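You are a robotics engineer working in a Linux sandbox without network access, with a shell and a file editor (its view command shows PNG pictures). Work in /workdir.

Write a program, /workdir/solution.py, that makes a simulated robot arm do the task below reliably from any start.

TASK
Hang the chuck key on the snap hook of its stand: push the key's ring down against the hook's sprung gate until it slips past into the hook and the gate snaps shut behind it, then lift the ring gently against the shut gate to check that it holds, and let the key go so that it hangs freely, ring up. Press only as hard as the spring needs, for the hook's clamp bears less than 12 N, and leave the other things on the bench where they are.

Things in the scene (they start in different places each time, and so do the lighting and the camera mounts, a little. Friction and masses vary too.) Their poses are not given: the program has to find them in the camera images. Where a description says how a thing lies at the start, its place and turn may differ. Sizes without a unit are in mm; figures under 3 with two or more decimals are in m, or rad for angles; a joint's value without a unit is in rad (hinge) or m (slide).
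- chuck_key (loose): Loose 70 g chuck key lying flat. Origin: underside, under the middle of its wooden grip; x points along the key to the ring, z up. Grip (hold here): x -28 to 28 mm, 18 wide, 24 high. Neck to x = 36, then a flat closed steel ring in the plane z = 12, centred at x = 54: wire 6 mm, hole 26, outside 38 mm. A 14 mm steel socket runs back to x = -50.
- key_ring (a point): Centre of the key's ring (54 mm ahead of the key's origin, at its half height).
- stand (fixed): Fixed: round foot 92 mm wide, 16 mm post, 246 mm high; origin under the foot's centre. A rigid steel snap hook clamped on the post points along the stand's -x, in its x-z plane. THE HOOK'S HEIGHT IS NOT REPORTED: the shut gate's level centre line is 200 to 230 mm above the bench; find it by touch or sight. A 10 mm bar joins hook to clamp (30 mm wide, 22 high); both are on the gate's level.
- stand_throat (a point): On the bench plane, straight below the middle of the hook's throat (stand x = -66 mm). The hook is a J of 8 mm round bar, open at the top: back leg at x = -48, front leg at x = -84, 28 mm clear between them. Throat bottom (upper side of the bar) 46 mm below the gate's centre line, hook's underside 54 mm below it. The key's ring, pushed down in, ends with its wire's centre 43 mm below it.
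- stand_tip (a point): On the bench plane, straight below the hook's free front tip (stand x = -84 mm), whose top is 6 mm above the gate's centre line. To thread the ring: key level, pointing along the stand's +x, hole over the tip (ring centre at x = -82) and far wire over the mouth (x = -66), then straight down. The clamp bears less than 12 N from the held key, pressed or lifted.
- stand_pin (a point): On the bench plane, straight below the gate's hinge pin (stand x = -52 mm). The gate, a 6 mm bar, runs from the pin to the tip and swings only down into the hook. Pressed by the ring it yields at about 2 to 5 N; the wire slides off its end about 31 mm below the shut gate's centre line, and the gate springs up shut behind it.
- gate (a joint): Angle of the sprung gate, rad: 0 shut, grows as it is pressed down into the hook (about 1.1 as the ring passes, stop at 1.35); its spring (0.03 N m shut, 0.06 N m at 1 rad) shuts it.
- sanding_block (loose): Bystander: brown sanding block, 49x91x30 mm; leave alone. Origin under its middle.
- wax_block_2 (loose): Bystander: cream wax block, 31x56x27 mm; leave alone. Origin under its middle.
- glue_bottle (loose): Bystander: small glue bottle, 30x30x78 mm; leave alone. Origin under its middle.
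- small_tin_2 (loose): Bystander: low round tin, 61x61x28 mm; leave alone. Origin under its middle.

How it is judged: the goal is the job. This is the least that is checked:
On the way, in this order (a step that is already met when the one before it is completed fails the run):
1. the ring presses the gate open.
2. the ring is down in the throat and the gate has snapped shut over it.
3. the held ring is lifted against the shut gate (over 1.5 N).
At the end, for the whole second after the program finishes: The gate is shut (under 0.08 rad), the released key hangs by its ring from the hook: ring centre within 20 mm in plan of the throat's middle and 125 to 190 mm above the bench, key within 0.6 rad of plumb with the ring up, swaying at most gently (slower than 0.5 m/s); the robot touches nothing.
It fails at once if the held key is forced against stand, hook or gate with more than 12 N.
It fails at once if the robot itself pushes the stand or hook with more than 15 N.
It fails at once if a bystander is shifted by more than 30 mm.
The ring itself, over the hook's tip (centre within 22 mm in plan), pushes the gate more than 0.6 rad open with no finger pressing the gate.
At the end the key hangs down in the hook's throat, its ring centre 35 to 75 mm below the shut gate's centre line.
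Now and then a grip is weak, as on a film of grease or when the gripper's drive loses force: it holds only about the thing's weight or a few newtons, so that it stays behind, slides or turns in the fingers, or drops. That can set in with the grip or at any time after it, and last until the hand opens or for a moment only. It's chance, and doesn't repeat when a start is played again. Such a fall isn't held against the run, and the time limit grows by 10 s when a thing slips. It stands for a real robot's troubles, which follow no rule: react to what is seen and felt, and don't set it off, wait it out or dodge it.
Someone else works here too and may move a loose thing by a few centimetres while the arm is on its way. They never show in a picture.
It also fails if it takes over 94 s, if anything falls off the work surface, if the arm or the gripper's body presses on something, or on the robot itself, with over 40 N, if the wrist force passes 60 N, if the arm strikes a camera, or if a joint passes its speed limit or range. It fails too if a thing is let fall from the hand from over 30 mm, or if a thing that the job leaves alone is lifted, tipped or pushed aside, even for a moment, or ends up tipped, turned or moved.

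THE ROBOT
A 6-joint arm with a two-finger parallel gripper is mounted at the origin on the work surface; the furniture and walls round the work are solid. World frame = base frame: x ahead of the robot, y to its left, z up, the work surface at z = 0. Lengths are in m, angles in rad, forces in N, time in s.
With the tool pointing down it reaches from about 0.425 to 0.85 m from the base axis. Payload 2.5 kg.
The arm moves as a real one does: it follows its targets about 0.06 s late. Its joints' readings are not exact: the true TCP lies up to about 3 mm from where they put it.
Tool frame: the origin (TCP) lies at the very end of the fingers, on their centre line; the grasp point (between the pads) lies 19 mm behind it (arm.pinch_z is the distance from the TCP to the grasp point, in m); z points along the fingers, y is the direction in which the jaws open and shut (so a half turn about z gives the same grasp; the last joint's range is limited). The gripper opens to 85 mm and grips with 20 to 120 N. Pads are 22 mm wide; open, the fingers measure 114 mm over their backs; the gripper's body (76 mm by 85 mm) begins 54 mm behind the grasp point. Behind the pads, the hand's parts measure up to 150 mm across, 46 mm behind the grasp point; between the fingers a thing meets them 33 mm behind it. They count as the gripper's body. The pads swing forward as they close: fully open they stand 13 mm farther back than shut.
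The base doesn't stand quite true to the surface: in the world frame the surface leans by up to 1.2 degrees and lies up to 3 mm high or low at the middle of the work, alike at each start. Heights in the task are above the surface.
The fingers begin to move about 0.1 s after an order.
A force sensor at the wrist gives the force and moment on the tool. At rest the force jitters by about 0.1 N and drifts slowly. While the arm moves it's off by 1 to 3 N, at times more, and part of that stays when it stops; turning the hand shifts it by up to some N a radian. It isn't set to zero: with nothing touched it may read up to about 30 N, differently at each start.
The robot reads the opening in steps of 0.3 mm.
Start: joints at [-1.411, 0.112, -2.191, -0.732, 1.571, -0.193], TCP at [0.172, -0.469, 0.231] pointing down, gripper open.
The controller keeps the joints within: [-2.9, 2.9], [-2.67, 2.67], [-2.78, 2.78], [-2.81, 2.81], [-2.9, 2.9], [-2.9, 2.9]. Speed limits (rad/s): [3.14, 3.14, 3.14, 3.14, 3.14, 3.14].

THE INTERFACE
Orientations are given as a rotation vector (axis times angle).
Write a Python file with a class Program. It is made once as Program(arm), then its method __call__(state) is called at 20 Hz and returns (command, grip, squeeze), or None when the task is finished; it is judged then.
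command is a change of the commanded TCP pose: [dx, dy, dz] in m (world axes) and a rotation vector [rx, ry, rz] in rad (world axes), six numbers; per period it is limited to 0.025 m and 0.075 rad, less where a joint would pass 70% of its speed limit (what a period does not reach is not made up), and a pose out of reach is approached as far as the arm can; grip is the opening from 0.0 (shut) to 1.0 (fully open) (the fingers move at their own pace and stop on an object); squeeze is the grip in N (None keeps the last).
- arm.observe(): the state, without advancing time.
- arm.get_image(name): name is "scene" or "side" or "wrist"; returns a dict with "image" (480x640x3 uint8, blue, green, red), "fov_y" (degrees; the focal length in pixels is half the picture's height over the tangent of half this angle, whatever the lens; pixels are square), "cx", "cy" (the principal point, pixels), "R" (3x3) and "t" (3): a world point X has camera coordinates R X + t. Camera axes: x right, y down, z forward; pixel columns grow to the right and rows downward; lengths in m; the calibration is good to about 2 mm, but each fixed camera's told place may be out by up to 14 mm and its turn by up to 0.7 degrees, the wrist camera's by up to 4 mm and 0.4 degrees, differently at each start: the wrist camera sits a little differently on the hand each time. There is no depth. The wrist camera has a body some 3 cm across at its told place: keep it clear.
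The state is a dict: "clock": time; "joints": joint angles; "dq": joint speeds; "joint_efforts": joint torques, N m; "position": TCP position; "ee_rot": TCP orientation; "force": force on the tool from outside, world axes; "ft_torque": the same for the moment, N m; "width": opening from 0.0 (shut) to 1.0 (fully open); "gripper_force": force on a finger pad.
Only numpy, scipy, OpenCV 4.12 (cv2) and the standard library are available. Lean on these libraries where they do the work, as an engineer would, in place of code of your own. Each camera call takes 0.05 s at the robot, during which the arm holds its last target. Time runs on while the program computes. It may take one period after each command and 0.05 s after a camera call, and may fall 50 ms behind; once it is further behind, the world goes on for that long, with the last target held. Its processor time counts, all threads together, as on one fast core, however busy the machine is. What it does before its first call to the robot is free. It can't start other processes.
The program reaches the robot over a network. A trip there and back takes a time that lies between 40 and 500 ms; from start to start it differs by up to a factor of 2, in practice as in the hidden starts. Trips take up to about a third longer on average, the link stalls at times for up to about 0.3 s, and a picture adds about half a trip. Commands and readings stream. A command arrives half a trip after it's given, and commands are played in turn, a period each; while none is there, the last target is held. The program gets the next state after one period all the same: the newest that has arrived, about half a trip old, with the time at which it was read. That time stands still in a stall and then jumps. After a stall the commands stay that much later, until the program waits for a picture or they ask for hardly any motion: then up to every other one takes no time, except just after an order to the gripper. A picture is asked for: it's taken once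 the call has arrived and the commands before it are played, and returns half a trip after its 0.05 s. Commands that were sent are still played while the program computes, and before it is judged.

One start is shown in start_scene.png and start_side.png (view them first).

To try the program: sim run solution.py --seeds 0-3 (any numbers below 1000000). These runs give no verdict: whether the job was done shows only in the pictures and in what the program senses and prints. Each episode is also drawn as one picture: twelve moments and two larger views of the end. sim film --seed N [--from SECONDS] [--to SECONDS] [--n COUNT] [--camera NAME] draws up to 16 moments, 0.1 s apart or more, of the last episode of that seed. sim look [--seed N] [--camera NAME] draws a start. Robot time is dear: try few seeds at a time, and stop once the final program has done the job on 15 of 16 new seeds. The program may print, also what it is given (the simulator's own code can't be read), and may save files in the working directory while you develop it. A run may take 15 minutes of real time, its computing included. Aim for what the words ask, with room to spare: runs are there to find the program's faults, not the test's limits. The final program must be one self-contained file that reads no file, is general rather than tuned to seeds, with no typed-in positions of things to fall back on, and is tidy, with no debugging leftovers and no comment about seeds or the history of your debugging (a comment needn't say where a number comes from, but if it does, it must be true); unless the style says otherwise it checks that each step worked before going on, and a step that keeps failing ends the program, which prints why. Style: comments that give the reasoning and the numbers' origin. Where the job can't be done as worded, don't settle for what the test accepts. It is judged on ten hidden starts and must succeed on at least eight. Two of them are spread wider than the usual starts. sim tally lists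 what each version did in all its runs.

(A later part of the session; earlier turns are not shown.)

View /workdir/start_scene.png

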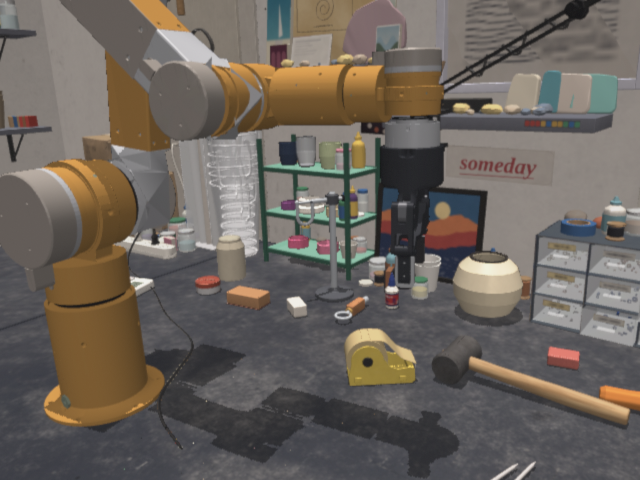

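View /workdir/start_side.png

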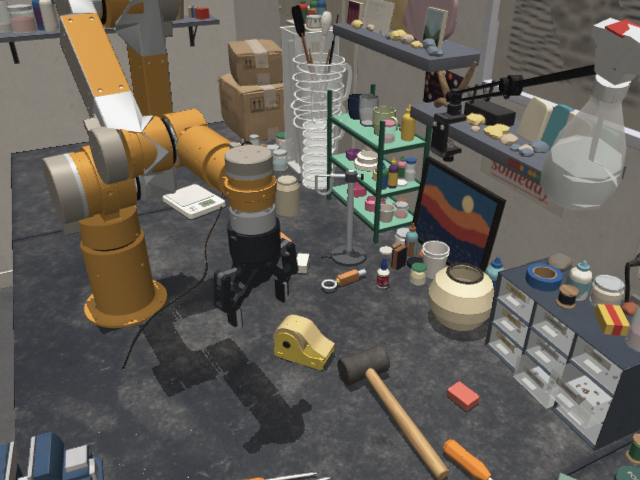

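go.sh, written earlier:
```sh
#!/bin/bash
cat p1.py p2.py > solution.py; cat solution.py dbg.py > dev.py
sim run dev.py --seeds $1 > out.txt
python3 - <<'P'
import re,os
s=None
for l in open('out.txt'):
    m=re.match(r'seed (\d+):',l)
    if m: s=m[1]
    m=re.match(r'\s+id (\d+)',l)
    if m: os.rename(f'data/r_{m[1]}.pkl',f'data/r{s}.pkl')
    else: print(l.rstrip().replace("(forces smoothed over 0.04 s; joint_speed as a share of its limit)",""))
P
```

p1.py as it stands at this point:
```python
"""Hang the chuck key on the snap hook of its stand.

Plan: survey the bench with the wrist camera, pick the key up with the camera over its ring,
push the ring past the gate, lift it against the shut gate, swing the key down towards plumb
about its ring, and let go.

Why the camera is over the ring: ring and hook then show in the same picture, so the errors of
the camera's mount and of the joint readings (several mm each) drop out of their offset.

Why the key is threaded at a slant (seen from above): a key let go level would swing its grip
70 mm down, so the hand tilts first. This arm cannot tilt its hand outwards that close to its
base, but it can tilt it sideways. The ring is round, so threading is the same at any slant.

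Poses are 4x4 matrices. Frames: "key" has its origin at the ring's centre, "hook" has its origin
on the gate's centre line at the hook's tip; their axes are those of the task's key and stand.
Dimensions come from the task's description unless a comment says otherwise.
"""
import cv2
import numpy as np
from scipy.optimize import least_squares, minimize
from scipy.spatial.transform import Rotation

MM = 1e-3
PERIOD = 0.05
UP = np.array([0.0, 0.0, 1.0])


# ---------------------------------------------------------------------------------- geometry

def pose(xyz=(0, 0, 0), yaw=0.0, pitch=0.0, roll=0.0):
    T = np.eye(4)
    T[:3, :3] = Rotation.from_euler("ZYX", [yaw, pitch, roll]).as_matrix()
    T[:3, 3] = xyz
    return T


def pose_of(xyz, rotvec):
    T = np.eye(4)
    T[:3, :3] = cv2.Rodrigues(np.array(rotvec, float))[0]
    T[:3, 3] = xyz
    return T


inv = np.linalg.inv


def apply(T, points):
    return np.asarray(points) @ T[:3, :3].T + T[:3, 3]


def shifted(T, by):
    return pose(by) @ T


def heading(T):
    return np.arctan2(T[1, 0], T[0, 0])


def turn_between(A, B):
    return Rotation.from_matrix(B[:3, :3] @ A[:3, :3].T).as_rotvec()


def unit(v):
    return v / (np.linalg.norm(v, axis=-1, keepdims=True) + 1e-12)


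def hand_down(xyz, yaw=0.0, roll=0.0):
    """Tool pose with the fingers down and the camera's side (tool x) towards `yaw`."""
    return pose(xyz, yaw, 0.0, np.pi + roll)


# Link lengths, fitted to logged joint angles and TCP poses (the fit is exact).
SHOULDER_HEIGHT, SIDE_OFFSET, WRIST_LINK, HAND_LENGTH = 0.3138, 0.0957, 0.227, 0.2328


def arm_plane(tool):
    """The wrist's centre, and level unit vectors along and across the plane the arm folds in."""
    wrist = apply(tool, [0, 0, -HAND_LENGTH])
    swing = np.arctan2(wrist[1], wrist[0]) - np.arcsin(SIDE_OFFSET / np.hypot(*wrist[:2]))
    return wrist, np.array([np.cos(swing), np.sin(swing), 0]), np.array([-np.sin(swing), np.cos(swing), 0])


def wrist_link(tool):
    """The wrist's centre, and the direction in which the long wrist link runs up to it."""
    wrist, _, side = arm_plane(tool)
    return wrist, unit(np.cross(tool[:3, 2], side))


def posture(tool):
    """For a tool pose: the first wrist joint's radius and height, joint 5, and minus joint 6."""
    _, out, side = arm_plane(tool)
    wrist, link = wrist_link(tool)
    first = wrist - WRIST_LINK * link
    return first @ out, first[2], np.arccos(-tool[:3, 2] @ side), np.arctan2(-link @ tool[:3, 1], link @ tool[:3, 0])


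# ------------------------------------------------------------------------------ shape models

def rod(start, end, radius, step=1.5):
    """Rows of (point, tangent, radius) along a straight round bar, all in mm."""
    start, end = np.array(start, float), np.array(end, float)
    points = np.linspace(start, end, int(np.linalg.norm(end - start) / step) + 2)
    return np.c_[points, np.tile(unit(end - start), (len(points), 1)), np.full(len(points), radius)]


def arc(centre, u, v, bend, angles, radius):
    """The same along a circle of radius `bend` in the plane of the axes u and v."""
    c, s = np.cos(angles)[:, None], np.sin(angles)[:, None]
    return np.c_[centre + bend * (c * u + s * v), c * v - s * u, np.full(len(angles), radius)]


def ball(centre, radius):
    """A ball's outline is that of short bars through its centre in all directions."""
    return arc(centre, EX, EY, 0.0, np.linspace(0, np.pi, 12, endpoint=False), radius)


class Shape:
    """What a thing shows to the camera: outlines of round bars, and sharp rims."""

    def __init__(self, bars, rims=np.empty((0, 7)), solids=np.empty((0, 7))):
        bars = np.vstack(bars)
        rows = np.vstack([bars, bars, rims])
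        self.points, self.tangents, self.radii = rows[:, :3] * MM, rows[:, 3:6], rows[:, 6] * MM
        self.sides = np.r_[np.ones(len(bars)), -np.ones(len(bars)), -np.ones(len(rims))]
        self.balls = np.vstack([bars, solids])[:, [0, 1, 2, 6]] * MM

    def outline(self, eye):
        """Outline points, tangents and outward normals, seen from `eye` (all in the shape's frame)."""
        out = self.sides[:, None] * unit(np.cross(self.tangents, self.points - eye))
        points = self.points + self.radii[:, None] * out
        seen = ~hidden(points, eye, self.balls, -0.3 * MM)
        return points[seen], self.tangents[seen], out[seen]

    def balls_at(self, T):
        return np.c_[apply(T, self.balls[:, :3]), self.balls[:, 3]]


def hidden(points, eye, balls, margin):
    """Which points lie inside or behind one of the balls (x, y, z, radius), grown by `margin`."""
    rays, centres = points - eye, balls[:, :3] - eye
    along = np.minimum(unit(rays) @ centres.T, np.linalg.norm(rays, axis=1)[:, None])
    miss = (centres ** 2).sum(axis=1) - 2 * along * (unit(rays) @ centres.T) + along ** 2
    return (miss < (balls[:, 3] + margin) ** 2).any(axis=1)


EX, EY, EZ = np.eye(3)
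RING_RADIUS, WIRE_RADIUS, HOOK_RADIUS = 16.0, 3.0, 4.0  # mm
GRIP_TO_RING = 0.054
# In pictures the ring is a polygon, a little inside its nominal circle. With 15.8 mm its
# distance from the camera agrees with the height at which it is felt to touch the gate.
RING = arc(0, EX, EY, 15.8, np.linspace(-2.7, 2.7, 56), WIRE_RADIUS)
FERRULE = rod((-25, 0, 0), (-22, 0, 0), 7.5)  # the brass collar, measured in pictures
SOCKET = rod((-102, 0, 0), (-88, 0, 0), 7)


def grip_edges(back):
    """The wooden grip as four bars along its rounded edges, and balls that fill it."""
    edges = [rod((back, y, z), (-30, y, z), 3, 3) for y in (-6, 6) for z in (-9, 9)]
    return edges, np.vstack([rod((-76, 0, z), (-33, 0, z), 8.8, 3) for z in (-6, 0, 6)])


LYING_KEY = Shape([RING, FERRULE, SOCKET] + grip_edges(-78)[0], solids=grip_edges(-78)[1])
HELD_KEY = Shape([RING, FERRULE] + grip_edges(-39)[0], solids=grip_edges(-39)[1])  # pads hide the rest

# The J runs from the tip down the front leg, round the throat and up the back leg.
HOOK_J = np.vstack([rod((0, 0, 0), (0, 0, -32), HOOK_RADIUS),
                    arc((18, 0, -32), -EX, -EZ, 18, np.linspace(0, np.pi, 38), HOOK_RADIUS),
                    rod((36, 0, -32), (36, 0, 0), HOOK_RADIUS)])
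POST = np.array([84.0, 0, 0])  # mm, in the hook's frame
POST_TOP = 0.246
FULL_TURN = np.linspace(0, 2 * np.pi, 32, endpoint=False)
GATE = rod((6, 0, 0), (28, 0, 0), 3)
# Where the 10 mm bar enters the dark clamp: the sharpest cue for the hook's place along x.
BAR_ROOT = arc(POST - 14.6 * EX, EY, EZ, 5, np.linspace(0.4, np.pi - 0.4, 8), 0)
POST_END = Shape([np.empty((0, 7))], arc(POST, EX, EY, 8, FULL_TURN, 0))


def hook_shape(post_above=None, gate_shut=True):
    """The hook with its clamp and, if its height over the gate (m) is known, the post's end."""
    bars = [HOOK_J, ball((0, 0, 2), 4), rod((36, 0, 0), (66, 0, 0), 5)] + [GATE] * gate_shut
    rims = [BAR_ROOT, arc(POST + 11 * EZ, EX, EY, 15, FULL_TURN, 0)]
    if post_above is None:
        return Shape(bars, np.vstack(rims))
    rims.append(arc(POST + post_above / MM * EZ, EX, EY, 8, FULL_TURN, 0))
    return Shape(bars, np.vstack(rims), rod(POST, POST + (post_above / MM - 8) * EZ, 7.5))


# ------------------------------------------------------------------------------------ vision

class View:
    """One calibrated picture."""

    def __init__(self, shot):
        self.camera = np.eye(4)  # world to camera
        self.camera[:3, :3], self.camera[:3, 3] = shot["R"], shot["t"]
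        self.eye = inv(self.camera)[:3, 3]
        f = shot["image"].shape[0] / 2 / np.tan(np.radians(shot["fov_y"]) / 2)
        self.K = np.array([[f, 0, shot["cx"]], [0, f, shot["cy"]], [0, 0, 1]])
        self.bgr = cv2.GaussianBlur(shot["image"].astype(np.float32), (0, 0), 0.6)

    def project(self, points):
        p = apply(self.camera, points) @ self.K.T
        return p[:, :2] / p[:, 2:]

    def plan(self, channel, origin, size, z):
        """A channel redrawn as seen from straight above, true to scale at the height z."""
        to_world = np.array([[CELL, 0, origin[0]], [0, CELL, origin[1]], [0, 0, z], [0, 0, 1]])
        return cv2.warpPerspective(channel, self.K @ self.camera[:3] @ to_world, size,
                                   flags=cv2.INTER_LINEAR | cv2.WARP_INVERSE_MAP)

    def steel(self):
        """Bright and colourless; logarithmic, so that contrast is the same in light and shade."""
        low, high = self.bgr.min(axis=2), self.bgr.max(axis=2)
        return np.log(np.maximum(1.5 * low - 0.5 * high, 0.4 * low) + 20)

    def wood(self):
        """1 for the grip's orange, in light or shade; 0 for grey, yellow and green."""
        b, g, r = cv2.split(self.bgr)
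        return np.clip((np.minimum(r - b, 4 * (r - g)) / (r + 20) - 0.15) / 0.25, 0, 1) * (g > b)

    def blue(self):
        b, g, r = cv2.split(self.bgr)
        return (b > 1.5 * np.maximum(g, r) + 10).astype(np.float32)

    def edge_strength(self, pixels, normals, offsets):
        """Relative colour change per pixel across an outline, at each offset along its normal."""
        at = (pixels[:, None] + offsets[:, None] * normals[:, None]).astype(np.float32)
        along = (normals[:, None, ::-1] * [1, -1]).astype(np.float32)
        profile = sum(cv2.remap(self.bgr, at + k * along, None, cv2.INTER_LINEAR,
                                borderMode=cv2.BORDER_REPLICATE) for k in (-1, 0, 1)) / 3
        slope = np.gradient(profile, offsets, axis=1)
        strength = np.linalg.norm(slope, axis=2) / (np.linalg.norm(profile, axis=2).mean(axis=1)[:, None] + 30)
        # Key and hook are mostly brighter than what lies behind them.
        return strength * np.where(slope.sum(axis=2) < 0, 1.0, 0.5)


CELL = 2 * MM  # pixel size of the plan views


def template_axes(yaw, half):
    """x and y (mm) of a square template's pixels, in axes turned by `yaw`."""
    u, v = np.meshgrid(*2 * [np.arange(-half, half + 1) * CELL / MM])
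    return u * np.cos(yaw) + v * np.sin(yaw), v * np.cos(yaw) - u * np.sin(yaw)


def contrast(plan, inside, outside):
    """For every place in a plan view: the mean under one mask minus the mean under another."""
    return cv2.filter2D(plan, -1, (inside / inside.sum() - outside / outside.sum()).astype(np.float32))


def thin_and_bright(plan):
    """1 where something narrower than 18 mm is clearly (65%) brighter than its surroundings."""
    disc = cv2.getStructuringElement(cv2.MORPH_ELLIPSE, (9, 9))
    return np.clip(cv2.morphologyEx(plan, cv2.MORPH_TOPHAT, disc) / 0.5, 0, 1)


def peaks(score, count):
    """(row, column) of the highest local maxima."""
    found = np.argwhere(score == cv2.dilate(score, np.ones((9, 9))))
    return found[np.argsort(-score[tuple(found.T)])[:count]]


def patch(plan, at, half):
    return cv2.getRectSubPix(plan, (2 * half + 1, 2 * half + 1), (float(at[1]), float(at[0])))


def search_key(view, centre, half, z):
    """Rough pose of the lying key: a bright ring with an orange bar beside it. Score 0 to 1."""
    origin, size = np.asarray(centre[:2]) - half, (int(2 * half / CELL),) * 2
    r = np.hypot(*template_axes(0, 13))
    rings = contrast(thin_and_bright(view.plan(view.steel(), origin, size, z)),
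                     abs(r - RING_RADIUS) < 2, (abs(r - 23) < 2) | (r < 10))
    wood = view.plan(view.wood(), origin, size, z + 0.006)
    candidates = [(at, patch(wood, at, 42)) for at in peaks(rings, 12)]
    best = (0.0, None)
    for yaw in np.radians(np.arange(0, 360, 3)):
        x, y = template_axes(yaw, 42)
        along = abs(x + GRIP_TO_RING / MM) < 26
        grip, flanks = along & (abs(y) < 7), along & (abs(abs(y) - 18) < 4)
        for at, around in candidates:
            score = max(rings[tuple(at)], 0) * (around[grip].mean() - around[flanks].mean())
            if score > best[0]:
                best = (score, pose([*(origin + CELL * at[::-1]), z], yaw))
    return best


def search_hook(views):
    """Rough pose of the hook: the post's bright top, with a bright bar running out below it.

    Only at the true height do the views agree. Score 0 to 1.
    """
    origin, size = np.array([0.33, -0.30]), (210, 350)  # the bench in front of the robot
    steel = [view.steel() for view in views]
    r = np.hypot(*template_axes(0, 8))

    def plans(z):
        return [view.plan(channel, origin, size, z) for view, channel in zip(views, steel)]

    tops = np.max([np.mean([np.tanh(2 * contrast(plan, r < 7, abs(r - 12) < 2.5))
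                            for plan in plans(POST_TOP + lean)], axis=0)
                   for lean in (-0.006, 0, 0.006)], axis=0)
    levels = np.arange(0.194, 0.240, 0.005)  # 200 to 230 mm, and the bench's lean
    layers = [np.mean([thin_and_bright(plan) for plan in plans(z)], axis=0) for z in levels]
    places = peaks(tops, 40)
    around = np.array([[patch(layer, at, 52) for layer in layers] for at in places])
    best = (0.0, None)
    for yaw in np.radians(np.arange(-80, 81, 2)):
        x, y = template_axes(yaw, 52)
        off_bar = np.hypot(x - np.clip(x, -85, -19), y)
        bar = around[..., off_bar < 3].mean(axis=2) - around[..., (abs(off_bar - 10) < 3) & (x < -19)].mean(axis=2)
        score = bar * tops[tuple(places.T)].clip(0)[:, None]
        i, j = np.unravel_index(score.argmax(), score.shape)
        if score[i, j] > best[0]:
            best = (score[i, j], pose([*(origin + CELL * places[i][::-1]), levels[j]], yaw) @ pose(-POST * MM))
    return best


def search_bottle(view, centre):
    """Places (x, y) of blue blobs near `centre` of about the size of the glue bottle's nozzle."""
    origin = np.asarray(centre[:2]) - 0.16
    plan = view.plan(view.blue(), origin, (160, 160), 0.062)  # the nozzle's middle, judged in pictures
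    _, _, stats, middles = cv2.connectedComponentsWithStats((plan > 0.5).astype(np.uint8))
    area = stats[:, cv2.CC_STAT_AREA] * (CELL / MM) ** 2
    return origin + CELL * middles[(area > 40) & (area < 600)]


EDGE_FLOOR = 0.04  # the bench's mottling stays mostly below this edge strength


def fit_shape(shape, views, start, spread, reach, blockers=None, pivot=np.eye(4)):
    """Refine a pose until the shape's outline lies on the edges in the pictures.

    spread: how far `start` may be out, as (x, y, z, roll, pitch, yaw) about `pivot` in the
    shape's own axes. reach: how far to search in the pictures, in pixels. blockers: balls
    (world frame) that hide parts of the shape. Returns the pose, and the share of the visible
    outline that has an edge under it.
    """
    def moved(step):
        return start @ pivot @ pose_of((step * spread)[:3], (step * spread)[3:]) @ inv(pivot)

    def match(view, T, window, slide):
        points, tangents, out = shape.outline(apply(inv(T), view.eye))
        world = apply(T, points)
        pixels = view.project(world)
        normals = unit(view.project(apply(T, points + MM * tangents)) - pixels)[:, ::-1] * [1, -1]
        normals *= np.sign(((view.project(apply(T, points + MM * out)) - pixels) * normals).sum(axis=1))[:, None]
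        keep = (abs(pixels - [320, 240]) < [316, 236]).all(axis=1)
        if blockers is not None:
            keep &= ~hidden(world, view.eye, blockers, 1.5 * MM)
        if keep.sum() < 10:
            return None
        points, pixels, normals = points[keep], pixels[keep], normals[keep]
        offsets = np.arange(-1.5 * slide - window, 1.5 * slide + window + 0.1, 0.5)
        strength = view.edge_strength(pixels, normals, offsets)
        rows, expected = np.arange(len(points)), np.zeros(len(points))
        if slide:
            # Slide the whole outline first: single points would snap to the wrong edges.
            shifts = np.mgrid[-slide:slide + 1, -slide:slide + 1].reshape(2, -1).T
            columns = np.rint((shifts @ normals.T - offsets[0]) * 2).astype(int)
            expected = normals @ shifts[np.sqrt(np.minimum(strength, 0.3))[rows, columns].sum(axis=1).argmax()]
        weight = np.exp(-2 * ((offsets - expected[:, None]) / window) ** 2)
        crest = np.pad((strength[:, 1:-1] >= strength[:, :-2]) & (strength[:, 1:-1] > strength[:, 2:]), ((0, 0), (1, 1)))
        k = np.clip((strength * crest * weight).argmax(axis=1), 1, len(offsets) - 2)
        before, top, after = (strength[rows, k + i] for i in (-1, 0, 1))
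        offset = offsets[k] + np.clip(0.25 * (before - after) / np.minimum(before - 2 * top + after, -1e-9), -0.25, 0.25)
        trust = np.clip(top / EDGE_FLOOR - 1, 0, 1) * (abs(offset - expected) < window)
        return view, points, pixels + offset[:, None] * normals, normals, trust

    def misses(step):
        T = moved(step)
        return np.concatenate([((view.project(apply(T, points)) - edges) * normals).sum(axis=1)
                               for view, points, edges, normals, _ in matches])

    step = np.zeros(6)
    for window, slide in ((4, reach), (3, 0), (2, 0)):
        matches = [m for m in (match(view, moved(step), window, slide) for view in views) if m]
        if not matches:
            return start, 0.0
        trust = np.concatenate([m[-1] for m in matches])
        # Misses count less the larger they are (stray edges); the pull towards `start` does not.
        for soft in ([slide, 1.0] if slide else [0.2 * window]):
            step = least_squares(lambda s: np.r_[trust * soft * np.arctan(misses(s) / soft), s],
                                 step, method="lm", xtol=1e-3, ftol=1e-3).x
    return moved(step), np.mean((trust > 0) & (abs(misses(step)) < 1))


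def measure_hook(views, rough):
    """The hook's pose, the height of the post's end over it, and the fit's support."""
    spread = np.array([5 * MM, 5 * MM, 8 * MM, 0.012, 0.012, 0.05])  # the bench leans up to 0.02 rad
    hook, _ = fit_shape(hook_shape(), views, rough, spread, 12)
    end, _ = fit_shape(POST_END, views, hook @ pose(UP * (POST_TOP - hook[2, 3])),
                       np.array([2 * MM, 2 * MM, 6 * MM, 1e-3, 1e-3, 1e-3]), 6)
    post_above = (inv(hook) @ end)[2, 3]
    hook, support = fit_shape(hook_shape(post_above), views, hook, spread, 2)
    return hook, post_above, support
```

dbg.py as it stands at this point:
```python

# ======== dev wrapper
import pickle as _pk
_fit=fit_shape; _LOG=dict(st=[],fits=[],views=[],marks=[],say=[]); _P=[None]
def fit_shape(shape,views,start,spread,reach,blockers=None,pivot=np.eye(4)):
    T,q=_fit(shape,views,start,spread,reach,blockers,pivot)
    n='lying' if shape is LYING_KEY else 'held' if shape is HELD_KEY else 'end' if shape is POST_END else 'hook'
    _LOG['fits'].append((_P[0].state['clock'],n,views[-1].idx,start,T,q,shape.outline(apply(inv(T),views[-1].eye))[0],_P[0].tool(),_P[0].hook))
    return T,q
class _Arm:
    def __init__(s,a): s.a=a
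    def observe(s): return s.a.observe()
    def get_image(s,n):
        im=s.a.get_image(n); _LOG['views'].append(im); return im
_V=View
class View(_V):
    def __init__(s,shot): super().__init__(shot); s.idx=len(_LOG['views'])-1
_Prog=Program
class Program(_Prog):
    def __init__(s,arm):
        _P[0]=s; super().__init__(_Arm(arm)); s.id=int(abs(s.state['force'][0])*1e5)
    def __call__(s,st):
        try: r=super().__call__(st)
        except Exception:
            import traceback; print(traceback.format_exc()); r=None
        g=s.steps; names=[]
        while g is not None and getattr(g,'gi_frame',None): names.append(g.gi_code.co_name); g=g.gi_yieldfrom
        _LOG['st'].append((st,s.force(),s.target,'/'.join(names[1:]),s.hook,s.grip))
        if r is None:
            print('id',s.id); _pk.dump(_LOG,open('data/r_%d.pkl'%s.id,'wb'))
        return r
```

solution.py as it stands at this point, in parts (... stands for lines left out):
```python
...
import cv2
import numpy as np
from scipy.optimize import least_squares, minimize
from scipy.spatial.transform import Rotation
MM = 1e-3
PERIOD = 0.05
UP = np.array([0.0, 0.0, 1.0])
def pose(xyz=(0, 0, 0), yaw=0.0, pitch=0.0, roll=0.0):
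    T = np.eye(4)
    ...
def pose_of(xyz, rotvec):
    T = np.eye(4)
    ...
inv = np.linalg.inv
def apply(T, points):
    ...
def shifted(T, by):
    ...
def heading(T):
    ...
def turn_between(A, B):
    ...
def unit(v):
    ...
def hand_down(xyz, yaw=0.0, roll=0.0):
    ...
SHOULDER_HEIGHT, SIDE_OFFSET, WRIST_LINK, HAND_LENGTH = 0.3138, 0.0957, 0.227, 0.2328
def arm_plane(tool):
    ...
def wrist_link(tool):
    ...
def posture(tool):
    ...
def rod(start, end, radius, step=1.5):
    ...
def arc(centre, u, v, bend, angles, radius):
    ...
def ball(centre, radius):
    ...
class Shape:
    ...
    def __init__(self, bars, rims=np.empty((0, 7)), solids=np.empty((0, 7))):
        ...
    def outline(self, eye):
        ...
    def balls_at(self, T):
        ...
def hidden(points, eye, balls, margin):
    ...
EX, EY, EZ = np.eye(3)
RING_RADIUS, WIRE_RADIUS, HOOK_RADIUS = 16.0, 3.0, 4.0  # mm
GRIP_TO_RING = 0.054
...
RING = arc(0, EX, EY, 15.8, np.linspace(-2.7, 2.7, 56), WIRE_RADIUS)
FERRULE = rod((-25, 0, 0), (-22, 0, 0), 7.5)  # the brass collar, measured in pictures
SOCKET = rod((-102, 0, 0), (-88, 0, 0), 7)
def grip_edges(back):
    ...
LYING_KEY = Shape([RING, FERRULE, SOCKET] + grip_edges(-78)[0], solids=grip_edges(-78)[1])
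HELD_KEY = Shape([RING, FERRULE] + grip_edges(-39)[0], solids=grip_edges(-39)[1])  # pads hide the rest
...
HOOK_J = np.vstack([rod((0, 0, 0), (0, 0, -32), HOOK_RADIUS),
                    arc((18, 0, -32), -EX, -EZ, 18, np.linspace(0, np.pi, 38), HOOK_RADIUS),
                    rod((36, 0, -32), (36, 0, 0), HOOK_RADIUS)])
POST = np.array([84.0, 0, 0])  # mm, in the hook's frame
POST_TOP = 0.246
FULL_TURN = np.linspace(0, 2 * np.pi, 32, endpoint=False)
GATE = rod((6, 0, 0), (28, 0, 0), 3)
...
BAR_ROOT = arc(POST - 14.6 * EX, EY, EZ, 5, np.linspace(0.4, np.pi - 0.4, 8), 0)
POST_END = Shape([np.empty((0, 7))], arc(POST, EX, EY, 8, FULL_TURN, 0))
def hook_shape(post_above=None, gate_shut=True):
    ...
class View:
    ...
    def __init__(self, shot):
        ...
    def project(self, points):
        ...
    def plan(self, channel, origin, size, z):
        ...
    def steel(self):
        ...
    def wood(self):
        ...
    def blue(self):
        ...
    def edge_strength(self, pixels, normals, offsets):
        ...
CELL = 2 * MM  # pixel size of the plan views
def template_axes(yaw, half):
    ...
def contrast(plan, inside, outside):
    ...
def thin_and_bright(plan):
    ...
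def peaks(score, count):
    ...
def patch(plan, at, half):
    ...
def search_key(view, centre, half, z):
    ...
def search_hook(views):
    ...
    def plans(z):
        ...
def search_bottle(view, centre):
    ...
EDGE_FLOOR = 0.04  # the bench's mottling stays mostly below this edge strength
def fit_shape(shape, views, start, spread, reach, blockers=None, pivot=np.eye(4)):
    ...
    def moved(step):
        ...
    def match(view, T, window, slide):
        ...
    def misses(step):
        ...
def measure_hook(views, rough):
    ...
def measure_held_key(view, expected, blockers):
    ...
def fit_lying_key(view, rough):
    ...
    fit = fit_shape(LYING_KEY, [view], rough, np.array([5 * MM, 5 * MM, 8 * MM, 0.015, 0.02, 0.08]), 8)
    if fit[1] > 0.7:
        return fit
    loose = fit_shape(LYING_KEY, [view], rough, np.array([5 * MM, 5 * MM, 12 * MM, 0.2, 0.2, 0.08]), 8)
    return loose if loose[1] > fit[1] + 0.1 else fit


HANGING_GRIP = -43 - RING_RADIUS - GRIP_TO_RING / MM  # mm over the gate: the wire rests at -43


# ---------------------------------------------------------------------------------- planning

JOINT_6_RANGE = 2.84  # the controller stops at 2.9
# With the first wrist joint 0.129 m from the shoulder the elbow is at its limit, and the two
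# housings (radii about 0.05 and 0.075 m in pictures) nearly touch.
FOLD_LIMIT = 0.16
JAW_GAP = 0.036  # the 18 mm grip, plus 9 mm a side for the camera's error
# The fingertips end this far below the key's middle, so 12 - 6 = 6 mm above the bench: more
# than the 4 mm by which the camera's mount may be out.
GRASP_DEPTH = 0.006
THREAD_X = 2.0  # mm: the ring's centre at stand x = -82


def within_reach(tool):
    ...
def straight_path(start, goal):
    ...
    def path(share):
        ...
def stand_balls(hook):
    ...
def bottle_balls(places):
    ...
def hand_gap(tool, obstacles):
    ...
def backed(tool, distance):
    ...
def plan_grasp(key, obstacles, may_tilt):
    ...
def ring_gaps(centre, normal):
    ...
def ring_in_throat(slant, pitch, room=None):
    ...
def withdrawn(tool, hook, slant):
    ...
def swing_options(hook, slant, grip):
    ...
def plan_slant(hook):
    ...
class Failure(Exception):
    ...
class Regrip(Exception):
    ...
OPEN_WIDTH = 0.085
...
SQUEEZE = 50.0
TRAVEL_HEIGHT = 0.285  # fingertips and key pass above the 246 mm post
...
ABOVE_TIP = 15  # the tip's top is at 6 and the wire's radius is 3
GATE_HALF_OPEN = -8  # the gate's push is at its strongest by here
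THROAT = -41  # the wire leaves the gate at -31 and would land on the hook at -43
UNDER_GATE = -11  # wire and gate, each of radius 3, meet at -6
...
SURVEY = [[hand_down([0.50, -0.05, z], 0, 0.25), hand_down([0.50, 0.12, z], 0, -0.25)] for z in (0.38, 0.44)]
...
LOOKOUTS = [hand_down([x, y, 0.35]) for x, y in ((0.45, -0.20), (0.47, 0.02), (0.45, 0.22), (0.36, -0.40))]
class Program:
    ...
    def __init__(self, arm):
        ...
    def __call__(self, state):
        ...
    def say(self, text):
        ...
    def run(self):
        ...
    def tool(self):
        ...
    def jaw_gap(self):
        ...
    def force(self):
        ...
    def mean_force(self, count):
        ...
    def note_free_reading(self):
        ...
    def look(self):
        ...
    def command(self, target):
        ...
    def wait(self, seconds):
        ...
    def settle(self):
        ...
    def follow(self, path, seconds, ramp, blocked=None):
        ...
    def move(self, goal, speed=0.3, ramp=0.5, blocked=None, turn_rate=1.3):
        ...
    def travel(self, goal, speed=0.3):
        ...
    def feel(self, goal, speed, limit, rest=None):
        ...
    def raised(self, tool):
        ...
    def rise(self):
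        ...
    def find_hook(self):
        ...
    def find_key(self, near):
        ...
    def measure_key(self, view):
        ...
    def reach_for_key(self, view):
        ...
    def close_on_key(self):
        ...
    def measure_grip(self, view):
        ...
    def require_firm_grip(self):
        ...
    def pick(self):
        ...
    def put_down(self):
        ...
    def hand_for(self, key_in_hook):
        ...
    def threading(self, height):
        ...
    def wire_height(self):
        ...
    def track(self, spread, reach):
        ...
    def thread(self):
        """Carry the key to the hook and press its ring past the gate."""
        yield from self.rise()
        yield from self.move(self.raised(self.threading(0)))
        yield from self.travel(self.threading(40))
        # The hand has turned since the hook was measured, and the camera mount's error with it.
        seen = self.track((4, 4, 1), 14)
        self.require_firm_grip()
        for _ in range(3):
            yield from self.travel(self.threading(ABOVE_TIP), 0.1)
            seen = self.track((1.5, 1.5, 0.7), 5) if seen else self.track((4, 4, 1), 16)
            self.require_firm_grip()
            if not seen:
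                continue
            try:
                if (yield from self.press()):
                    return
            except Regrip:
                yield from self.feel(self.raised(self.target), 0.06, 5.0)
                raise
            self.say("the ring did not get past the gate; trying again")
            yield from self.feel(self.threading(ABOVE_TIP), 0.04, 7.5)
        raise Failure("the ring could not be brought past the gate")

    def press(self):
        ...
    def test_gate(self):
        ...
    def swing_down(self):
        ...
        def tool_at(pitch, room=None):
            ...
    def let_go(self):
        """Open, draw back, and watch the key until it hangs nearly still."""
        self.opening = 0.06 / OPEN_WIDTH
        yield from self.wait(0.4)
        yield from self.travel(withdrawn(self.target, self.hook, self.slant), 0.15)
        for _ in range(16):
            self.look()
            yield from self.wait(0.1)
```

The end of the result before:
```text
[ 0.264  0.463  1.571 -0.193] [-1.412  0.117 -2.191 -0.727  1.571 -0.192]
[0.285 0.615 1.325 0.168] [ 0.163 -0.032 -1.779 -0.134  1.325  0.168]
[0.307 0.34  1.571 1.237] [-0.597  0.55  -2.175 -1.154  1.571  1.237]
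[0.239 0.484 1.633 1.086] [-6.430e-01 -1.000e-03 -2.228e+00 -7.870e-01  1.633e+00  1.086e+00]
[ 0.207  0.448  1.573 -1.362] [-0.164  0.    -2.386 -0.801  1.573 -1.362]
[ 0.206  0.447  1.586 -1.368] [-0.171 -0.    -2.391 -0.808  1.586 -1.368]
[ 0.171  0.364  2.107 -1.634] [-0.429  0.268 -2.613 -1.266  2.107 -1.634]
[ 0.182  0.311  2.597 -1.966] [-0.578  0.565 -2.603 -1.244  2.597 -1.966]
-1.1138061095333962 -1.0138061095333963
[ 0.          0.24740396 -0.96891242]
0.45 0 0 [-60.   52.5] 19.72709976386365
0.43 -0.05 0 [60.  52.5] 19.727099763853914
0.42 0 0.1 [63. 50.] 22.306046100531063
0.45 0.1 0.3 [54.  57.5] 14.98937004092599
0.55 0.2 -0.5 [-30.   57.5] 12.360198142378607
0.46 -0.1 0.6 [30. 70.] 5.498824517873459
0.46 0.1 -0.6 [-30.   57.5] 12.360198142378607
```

```bash
cd /workdir; sed -i 's/joint 5, and minus joint 6\./and joints 5 and 6./' p1.py; ./go.sh 6-11 | grep -v drawn; python3 - <<'E'
import pickle,cv2,numpy as np
rows=[]
for s in range(6,12):
    V=pickle.load(open(f'data/r{s}.pkl','rb'))['views'][-16:]
    rows.append(np.hstack([v['image'][60:380,170:500] for v in V[:5]+V[-1:]]))
cv2.imwrite('m.png',np.vstack(rows))
E
```

View /workdir/m.png

```text
seed 6: ran (46.03 s, 0.42 s of it while the program computed)
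  peaks : {'wrist_N': 6.35, 'joint_speed': 0.4}
  printed:
    [  7.5 s] hook's tip at [0.456 0.095 0.22 ], heading -0.02; threading at a slant of -0.89
    [ 29.9 s] lifted the ring with 4.6 N
    [ 39.5 s] letting go 0.57 rad from plumb, the grip 14 mm above where it will hang
    [ 44.7 s] done: the gate held and the key hangs
seed 7: ran (64.01 s, 1.09 s of it while the program computed)
  peaks : {'wrist_N': 6.58, 'joint_speed': 0.37}
  printed:
    [  7.7 s] hook's tip at [0.507 0.053 0.199], heading -0.37; threading at a slant of -0.73
    [ 17.3 s] the key needs a new grip: it has fallen out of the fingers
    [ 24.9 s] the key needs a new grip: the gripper has lost its force
    [ 47.1 s] lifted the ring with 4.5 N
    [ 57.1 s] letting go 0.57 rad from plumb, the grip 14 mm above where it will hang
    [ 62.6 s] done: the gate held and the key hangs
seed 8: ran (45.72 s, 0.47 s of it while the program computed)
  peaks : {'wrist_N': 6.61, 'joint_speed': 0.54}; upsets: ['chuck_key was moved 16 mm at 11.0 s']
  printed:
    [  7.6 s] hook's tip at [0.497 0.148 0.211], heading 0.15; threading at a slant of 0.89
    [ 29.5 s] lifted the ring with 4.6 N
    [ 39.1 s] letting go 0.57 rad from plumb, the grip 15 mm above where it will hang
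    [ 44.4 s] done: the gate held and the key hangs
seed 9: ran (49.46 s, 0.67 s of it while the program computed)
  peaks : {'wrist_N': 6.53, 'joint_speed': 0.4}; upsets: ['chuck_key was moved 22 mm at 11.4 s']
  printed:
    [  7.9 s] hook's tip at [ 0.467 -0.06   0.223], heading 0.24; threading at a slant of 0.68
    [ 12.9 s] the key is 28 mm from where it was seen; reaching again
    [ 33.0 s] lifted the ring with 4.2 N
    [ 42.8 s] letting go 0.57 rad from plumb, the grip 13 mm above where it will hang
    [ 48.1 s] done: the gate held and the key hangs
seed 10: ran (44.48 s, 0.62 s of it while the program computed)
  peaks : {'wrist_N': 7.25, 'joint_speed': 0.56}
  printed:
    [  7.5 s] hook's tip at [0.536 0.001 0.216], heading -0.24; threading at a slant of -0.89
    [ 28.4 s] lifted the ring with 4.5 N
    [ 38.1 s] letting go 0.57 rad from plumb, the grip 15 mm above where it will hang
    [ 43.1 s] done: the gate held and the key hangs
seed 11: ran (46.11 s, 0.58 s of it while the program computed)
  peaks : {'wrist_N': 7.01, 'joint_speed': 0.41}
  printed:
    [  7.5 s] hook's tip at [0.494 0.104 0.197], heading -0.04; threading at a slant of -0.94
    [ 30.2 s] lifted the ring with 4.4 N
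    [ 39.7 s] letting go 0.57 rad from plumb, the grip 15 mm above where it will hang
    [ 44.8 s] done: the gate held and the key hangs
6 run
```

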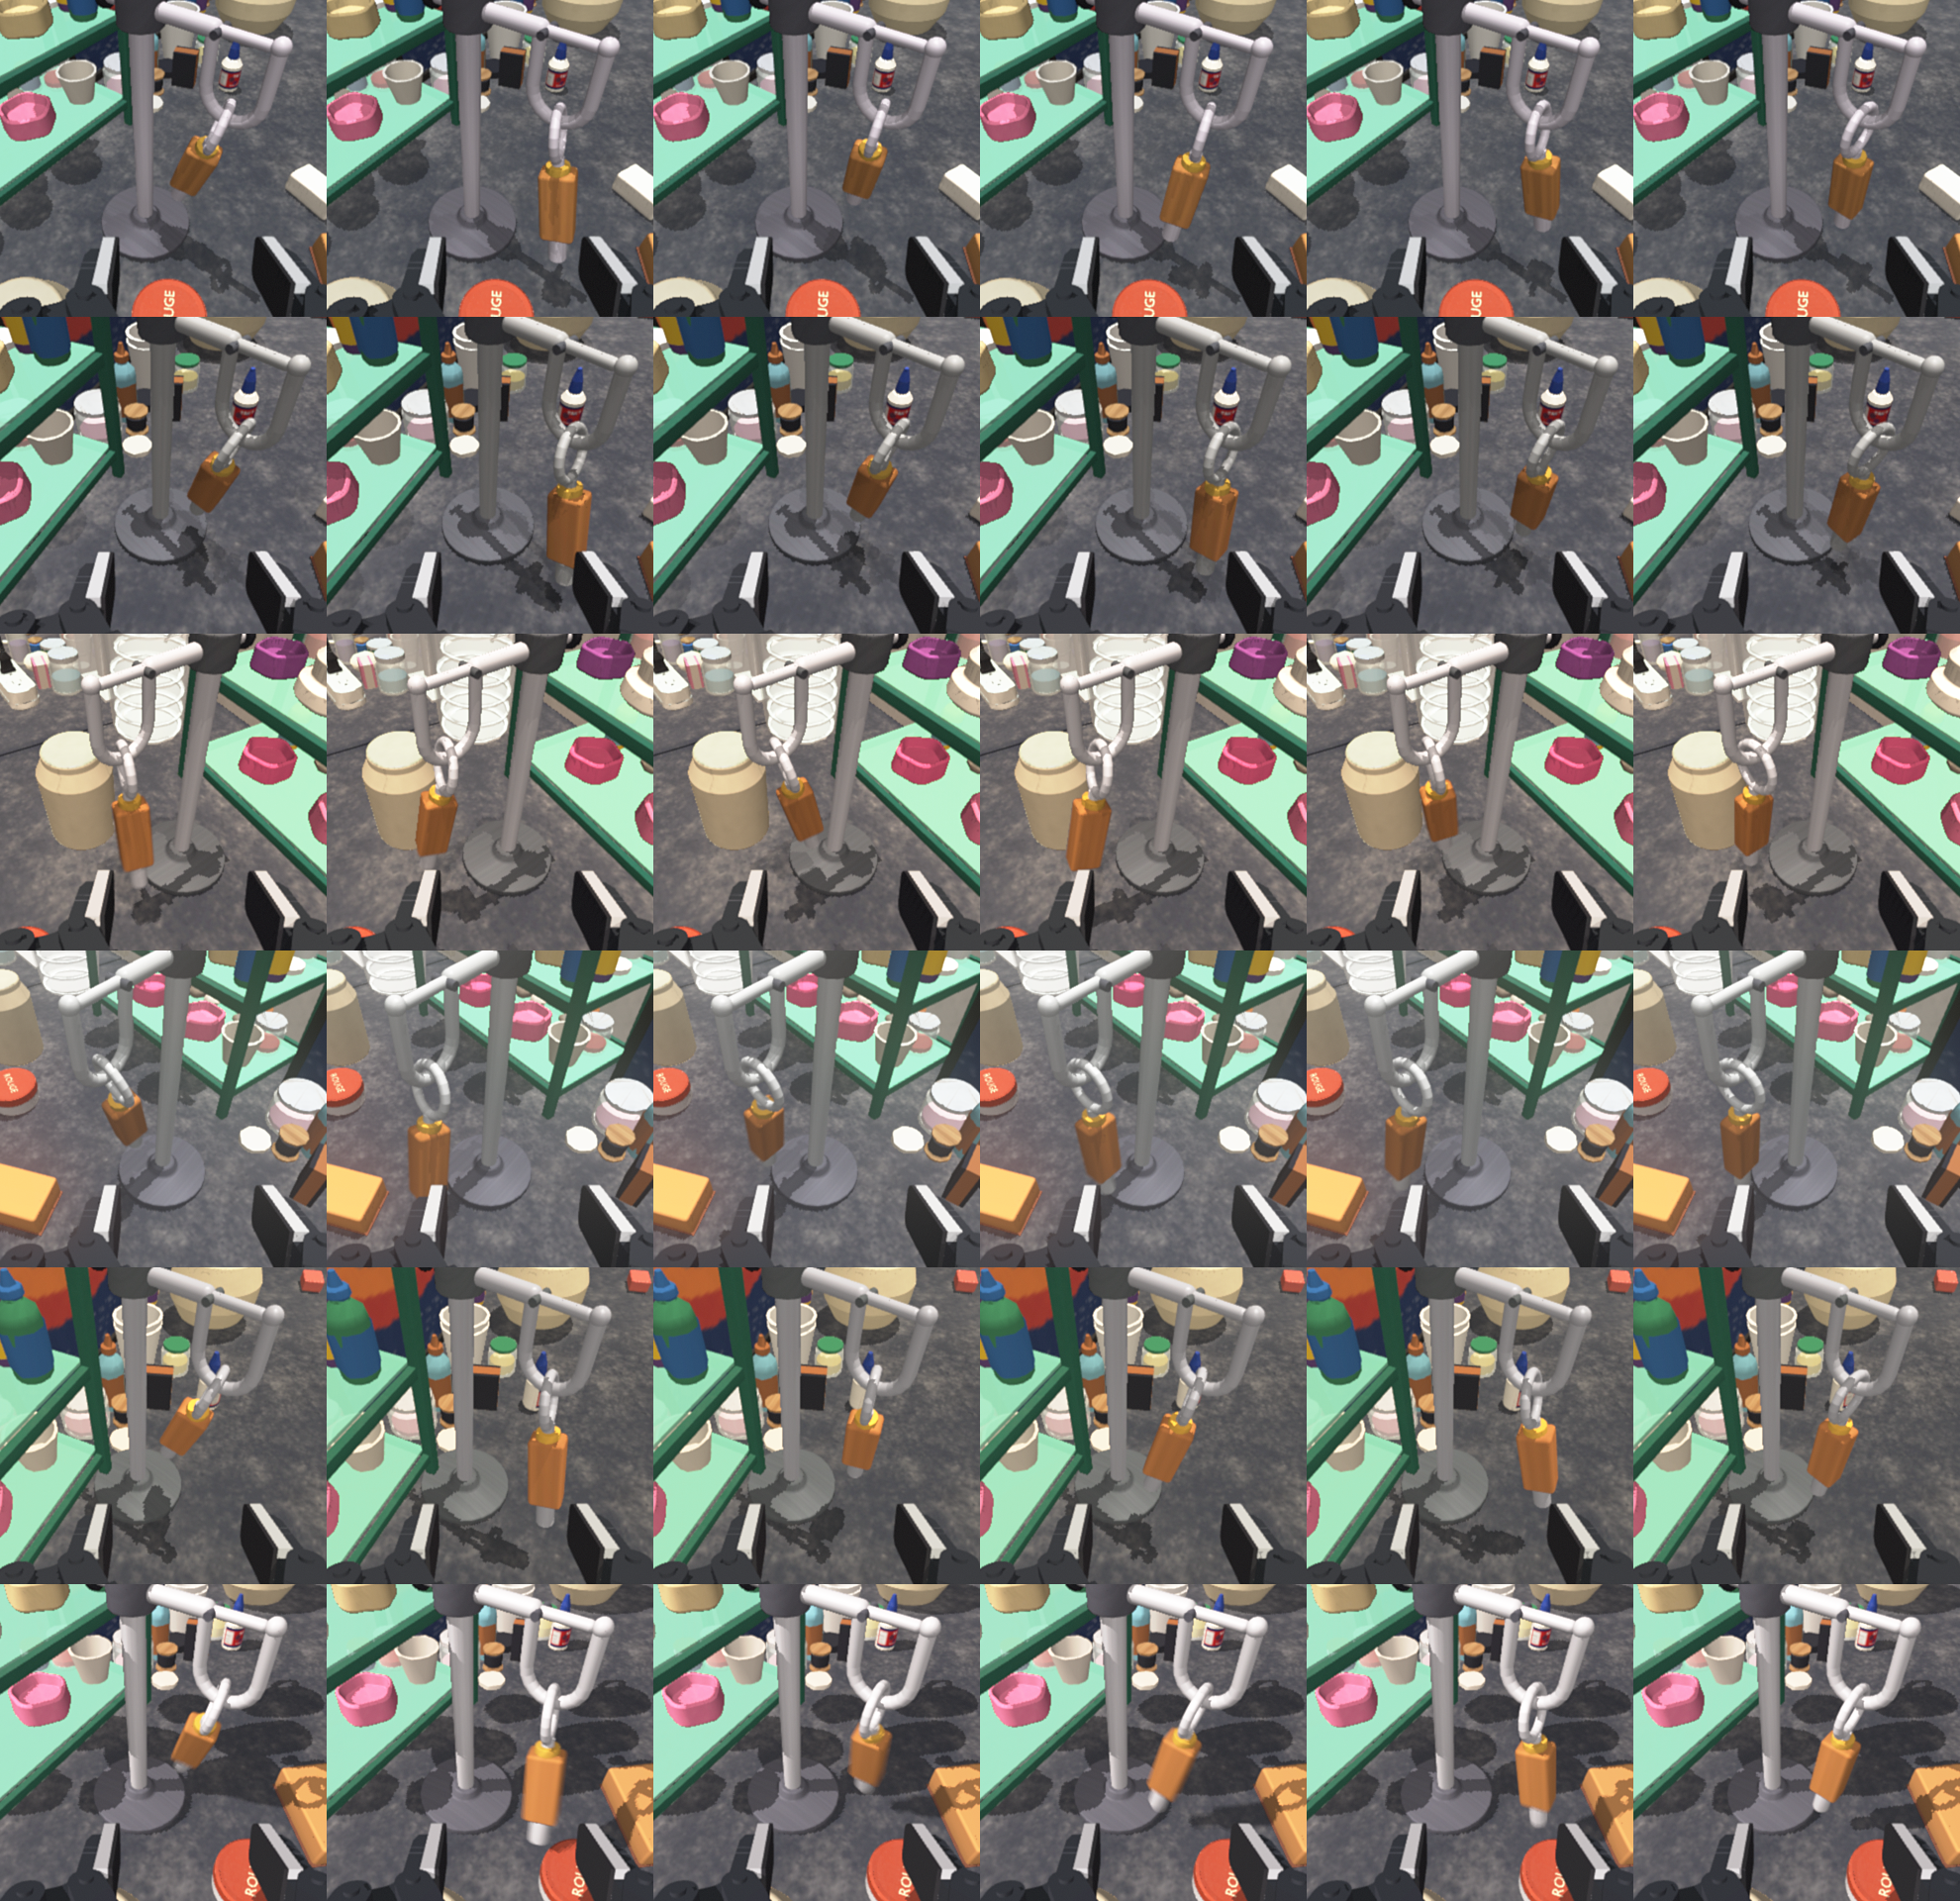

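```bash
cd /workdir; python3 - <<'E'
s=open('p2.py').read()
s=s.replace('''HANGING_GRIP = -43 - RING_RADIUS - GRIP_TO_RING / MM  # mm over the gate: the wire rests at -43
''','''HANGING_GRIP = -43 - RING_RADIUS - GRIP_TO_RING / MM  # mm over the gate: the wire rests at -43


def hangs_plumb(view, hook):
    """Whether there is wood all along the line where the grip of a plumb key would be.

    The grip is 9 to 15 mm to either side of that line, so it passes within about 0.15 rad.
    """
    line = apply(hook, rod((18, 0, HANGING_GRIP + 18), (18, 0, HANGING_GRIP - 22), 0)[:, :3] * MM)
    return cv2.remap(view.wood(), view.project(line)[None].astype(np.float32), None, cv2.INTER_LINEAR).mean() > 0.7
''')
s=s.replace('''        for _ in range(16):
            self.look()
            yield from self.wait(0.1)
''','''        calm = 0
        for _ in range(40):
            calm = calm + 1 if hangs_plumb(self.look(), self.hook) else 0
            if calm == 6:  # about a second, nearly two swings of a pendulum this long
                return
            yield from self.wait(0.05)
        raise Failure("the key is not seen to hang plumb from the hook")
''')
s=s.replace('''                yield from self.feel(self.raised(self.target), 0.06, 5.0)
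                raise
''','''                if (yield from self.feel(self.raised(self.target), 0.03, 4.0)):
                    return  # it will not come out: the gate has shut over it after all
                raise
''')
open('p2.py','w').write(s)
s=open('dbg.py').read()
s=s.replace("        try: r=super().__call__(st)","""        inj=INJ.get(int(abs(s.f0)*1e5)) if hasattr(s,'f0') else None
        if not hasattr(s,'f0'): s.f0=s.id/1e5+1e-7; s.t_inj=None; s.over=False; s.n_in=0
        active=inj and s.t_inj is not None and not s.over
        if active and inj[3]!=1: st=dict(st,gripper_force=SQUEEZE)
        try: r=super().__call__(st)""")
s=s.replace("        if r is None:\n            print('id'","""        if inj and r is not None:
            where,ticks,dur,gap=inj
            if s.t_inj is None and where in '/'.join(names):
                s.n_in+=1
                if s.n_in>=ticks: s.t_inj=st['clock']; print('INJECT',st['clock'],inj)
            if s.t_inj is not None and not s.over:
                if r[1]>0.3 or st['clock']>s.t_inj+dur: s.over=True
                else: r=(r[0],gap/85,20)
        if r is None:
            print('id'""")
s=s.replace("import pickle as _pk","""import pickle as _pk
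_ID=[335647,85482,25318,298143,755987,131569,313473,176679,18721,321063,220514,489995]
INJ={_ID[k]:v for k,v in dict(__INJ__).items()}""")
open('dbg.py','w').write(s)
s=open('go.sh').read()
s=s.replace("cat solution.py dbg.py > dev.py",'cat solution.py dbg.py | sed "s#__INJ__#${2:-}#" > dev.py')
open('go.sh','w').write(s)
E
./go.sh 0,4,5,8 "{0:('thread/move',30,0.4,24),4:('thread/press',1,99,18.2),5:('thread/travel',20,0.4,24),8:('test_gate',5,99,18.2)}" | grep -v drawn
```

```text
seed 0: stopped at 23.95 s: the arm or the gripper's body pressed on something with over 40 N (arm wrist2 on green_rack_c3) (23.95 s, 0.66 s of it while the program computed)
  peaks : {'wrist_N': 5.04, 'joint_speed': 0.43}
  printed:
    [  7.6 s] hook's tip at [0.509 0.072 0.216], heading 0.17; threading at a slant of 0.68
    INJECT 19.4083 ('thread/move', 30, 0.4, 24)
    [ 21.4 s] the key needs a new grip: it has fallen out of the fingers
seed 4: ran (42.78 s, 0.96 s of it while the program computed)
  peaks : {'wrist_N': 7.12, 'joint_speed': 0.46}
  printed:
    [  7.8 s] hook's tip at [ 0.504 -0.008  0.217], heading 0.03; threading at a slant of 0.73
    INJECT 20.6 ('thread/press', 1, 99, 18.2)
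    [ 26.0 s] the key needs a new grip: it has moved far in the fingers
    [ 41.4 s] stopped: the key is nowhere to be seen on the bench
seed 5: ran (60.7 s, 0.92 s of it while the program computed)
  peaks : {'wrist_N': 7.57, 'joint_speed': 0.45}
  printed:
    [  7.8 s] hook's tip at [0.465 0.03  0.207], heading 0.02; threading at a slant of -0.89
    INJECT 20.7 ('thread/travel', 20, 0.4, 24)
    [ 21.7 s] the key needs a new grip: it has fallen out of the fingers
    [ 46.3 s] lifted the ring with 4.8 N
    [ 54.3 s] letting go 0.74 rad from plumb, the grip 22 mm above where it will hang
    [ 59.3 s] done: the gate held and the key hangs
seed 8: ran (41.81 s, 0.86 s of it while the program computed)
  peaks : {'wrist_N': 3.68, 'joint_speed': 0.54}; upsets: ['chuck_key was moved 16 mm at 11.2 s']
  printed:
    [  7.7 s] hook's tip at [0.497 0.148 0.211], heading 0.15; threading at a slant of 0.89
    INJECT 25.9 ('test_gate', 5, 99, 18.2)
    [ 31.5 s] lifted the ring with 0.1 N
    [ 31.6 s] letting go early: it has moved far in the fingers
    [ 40.5 s] stopped: the key is not seen to hang plumb from the hook
4 run
```

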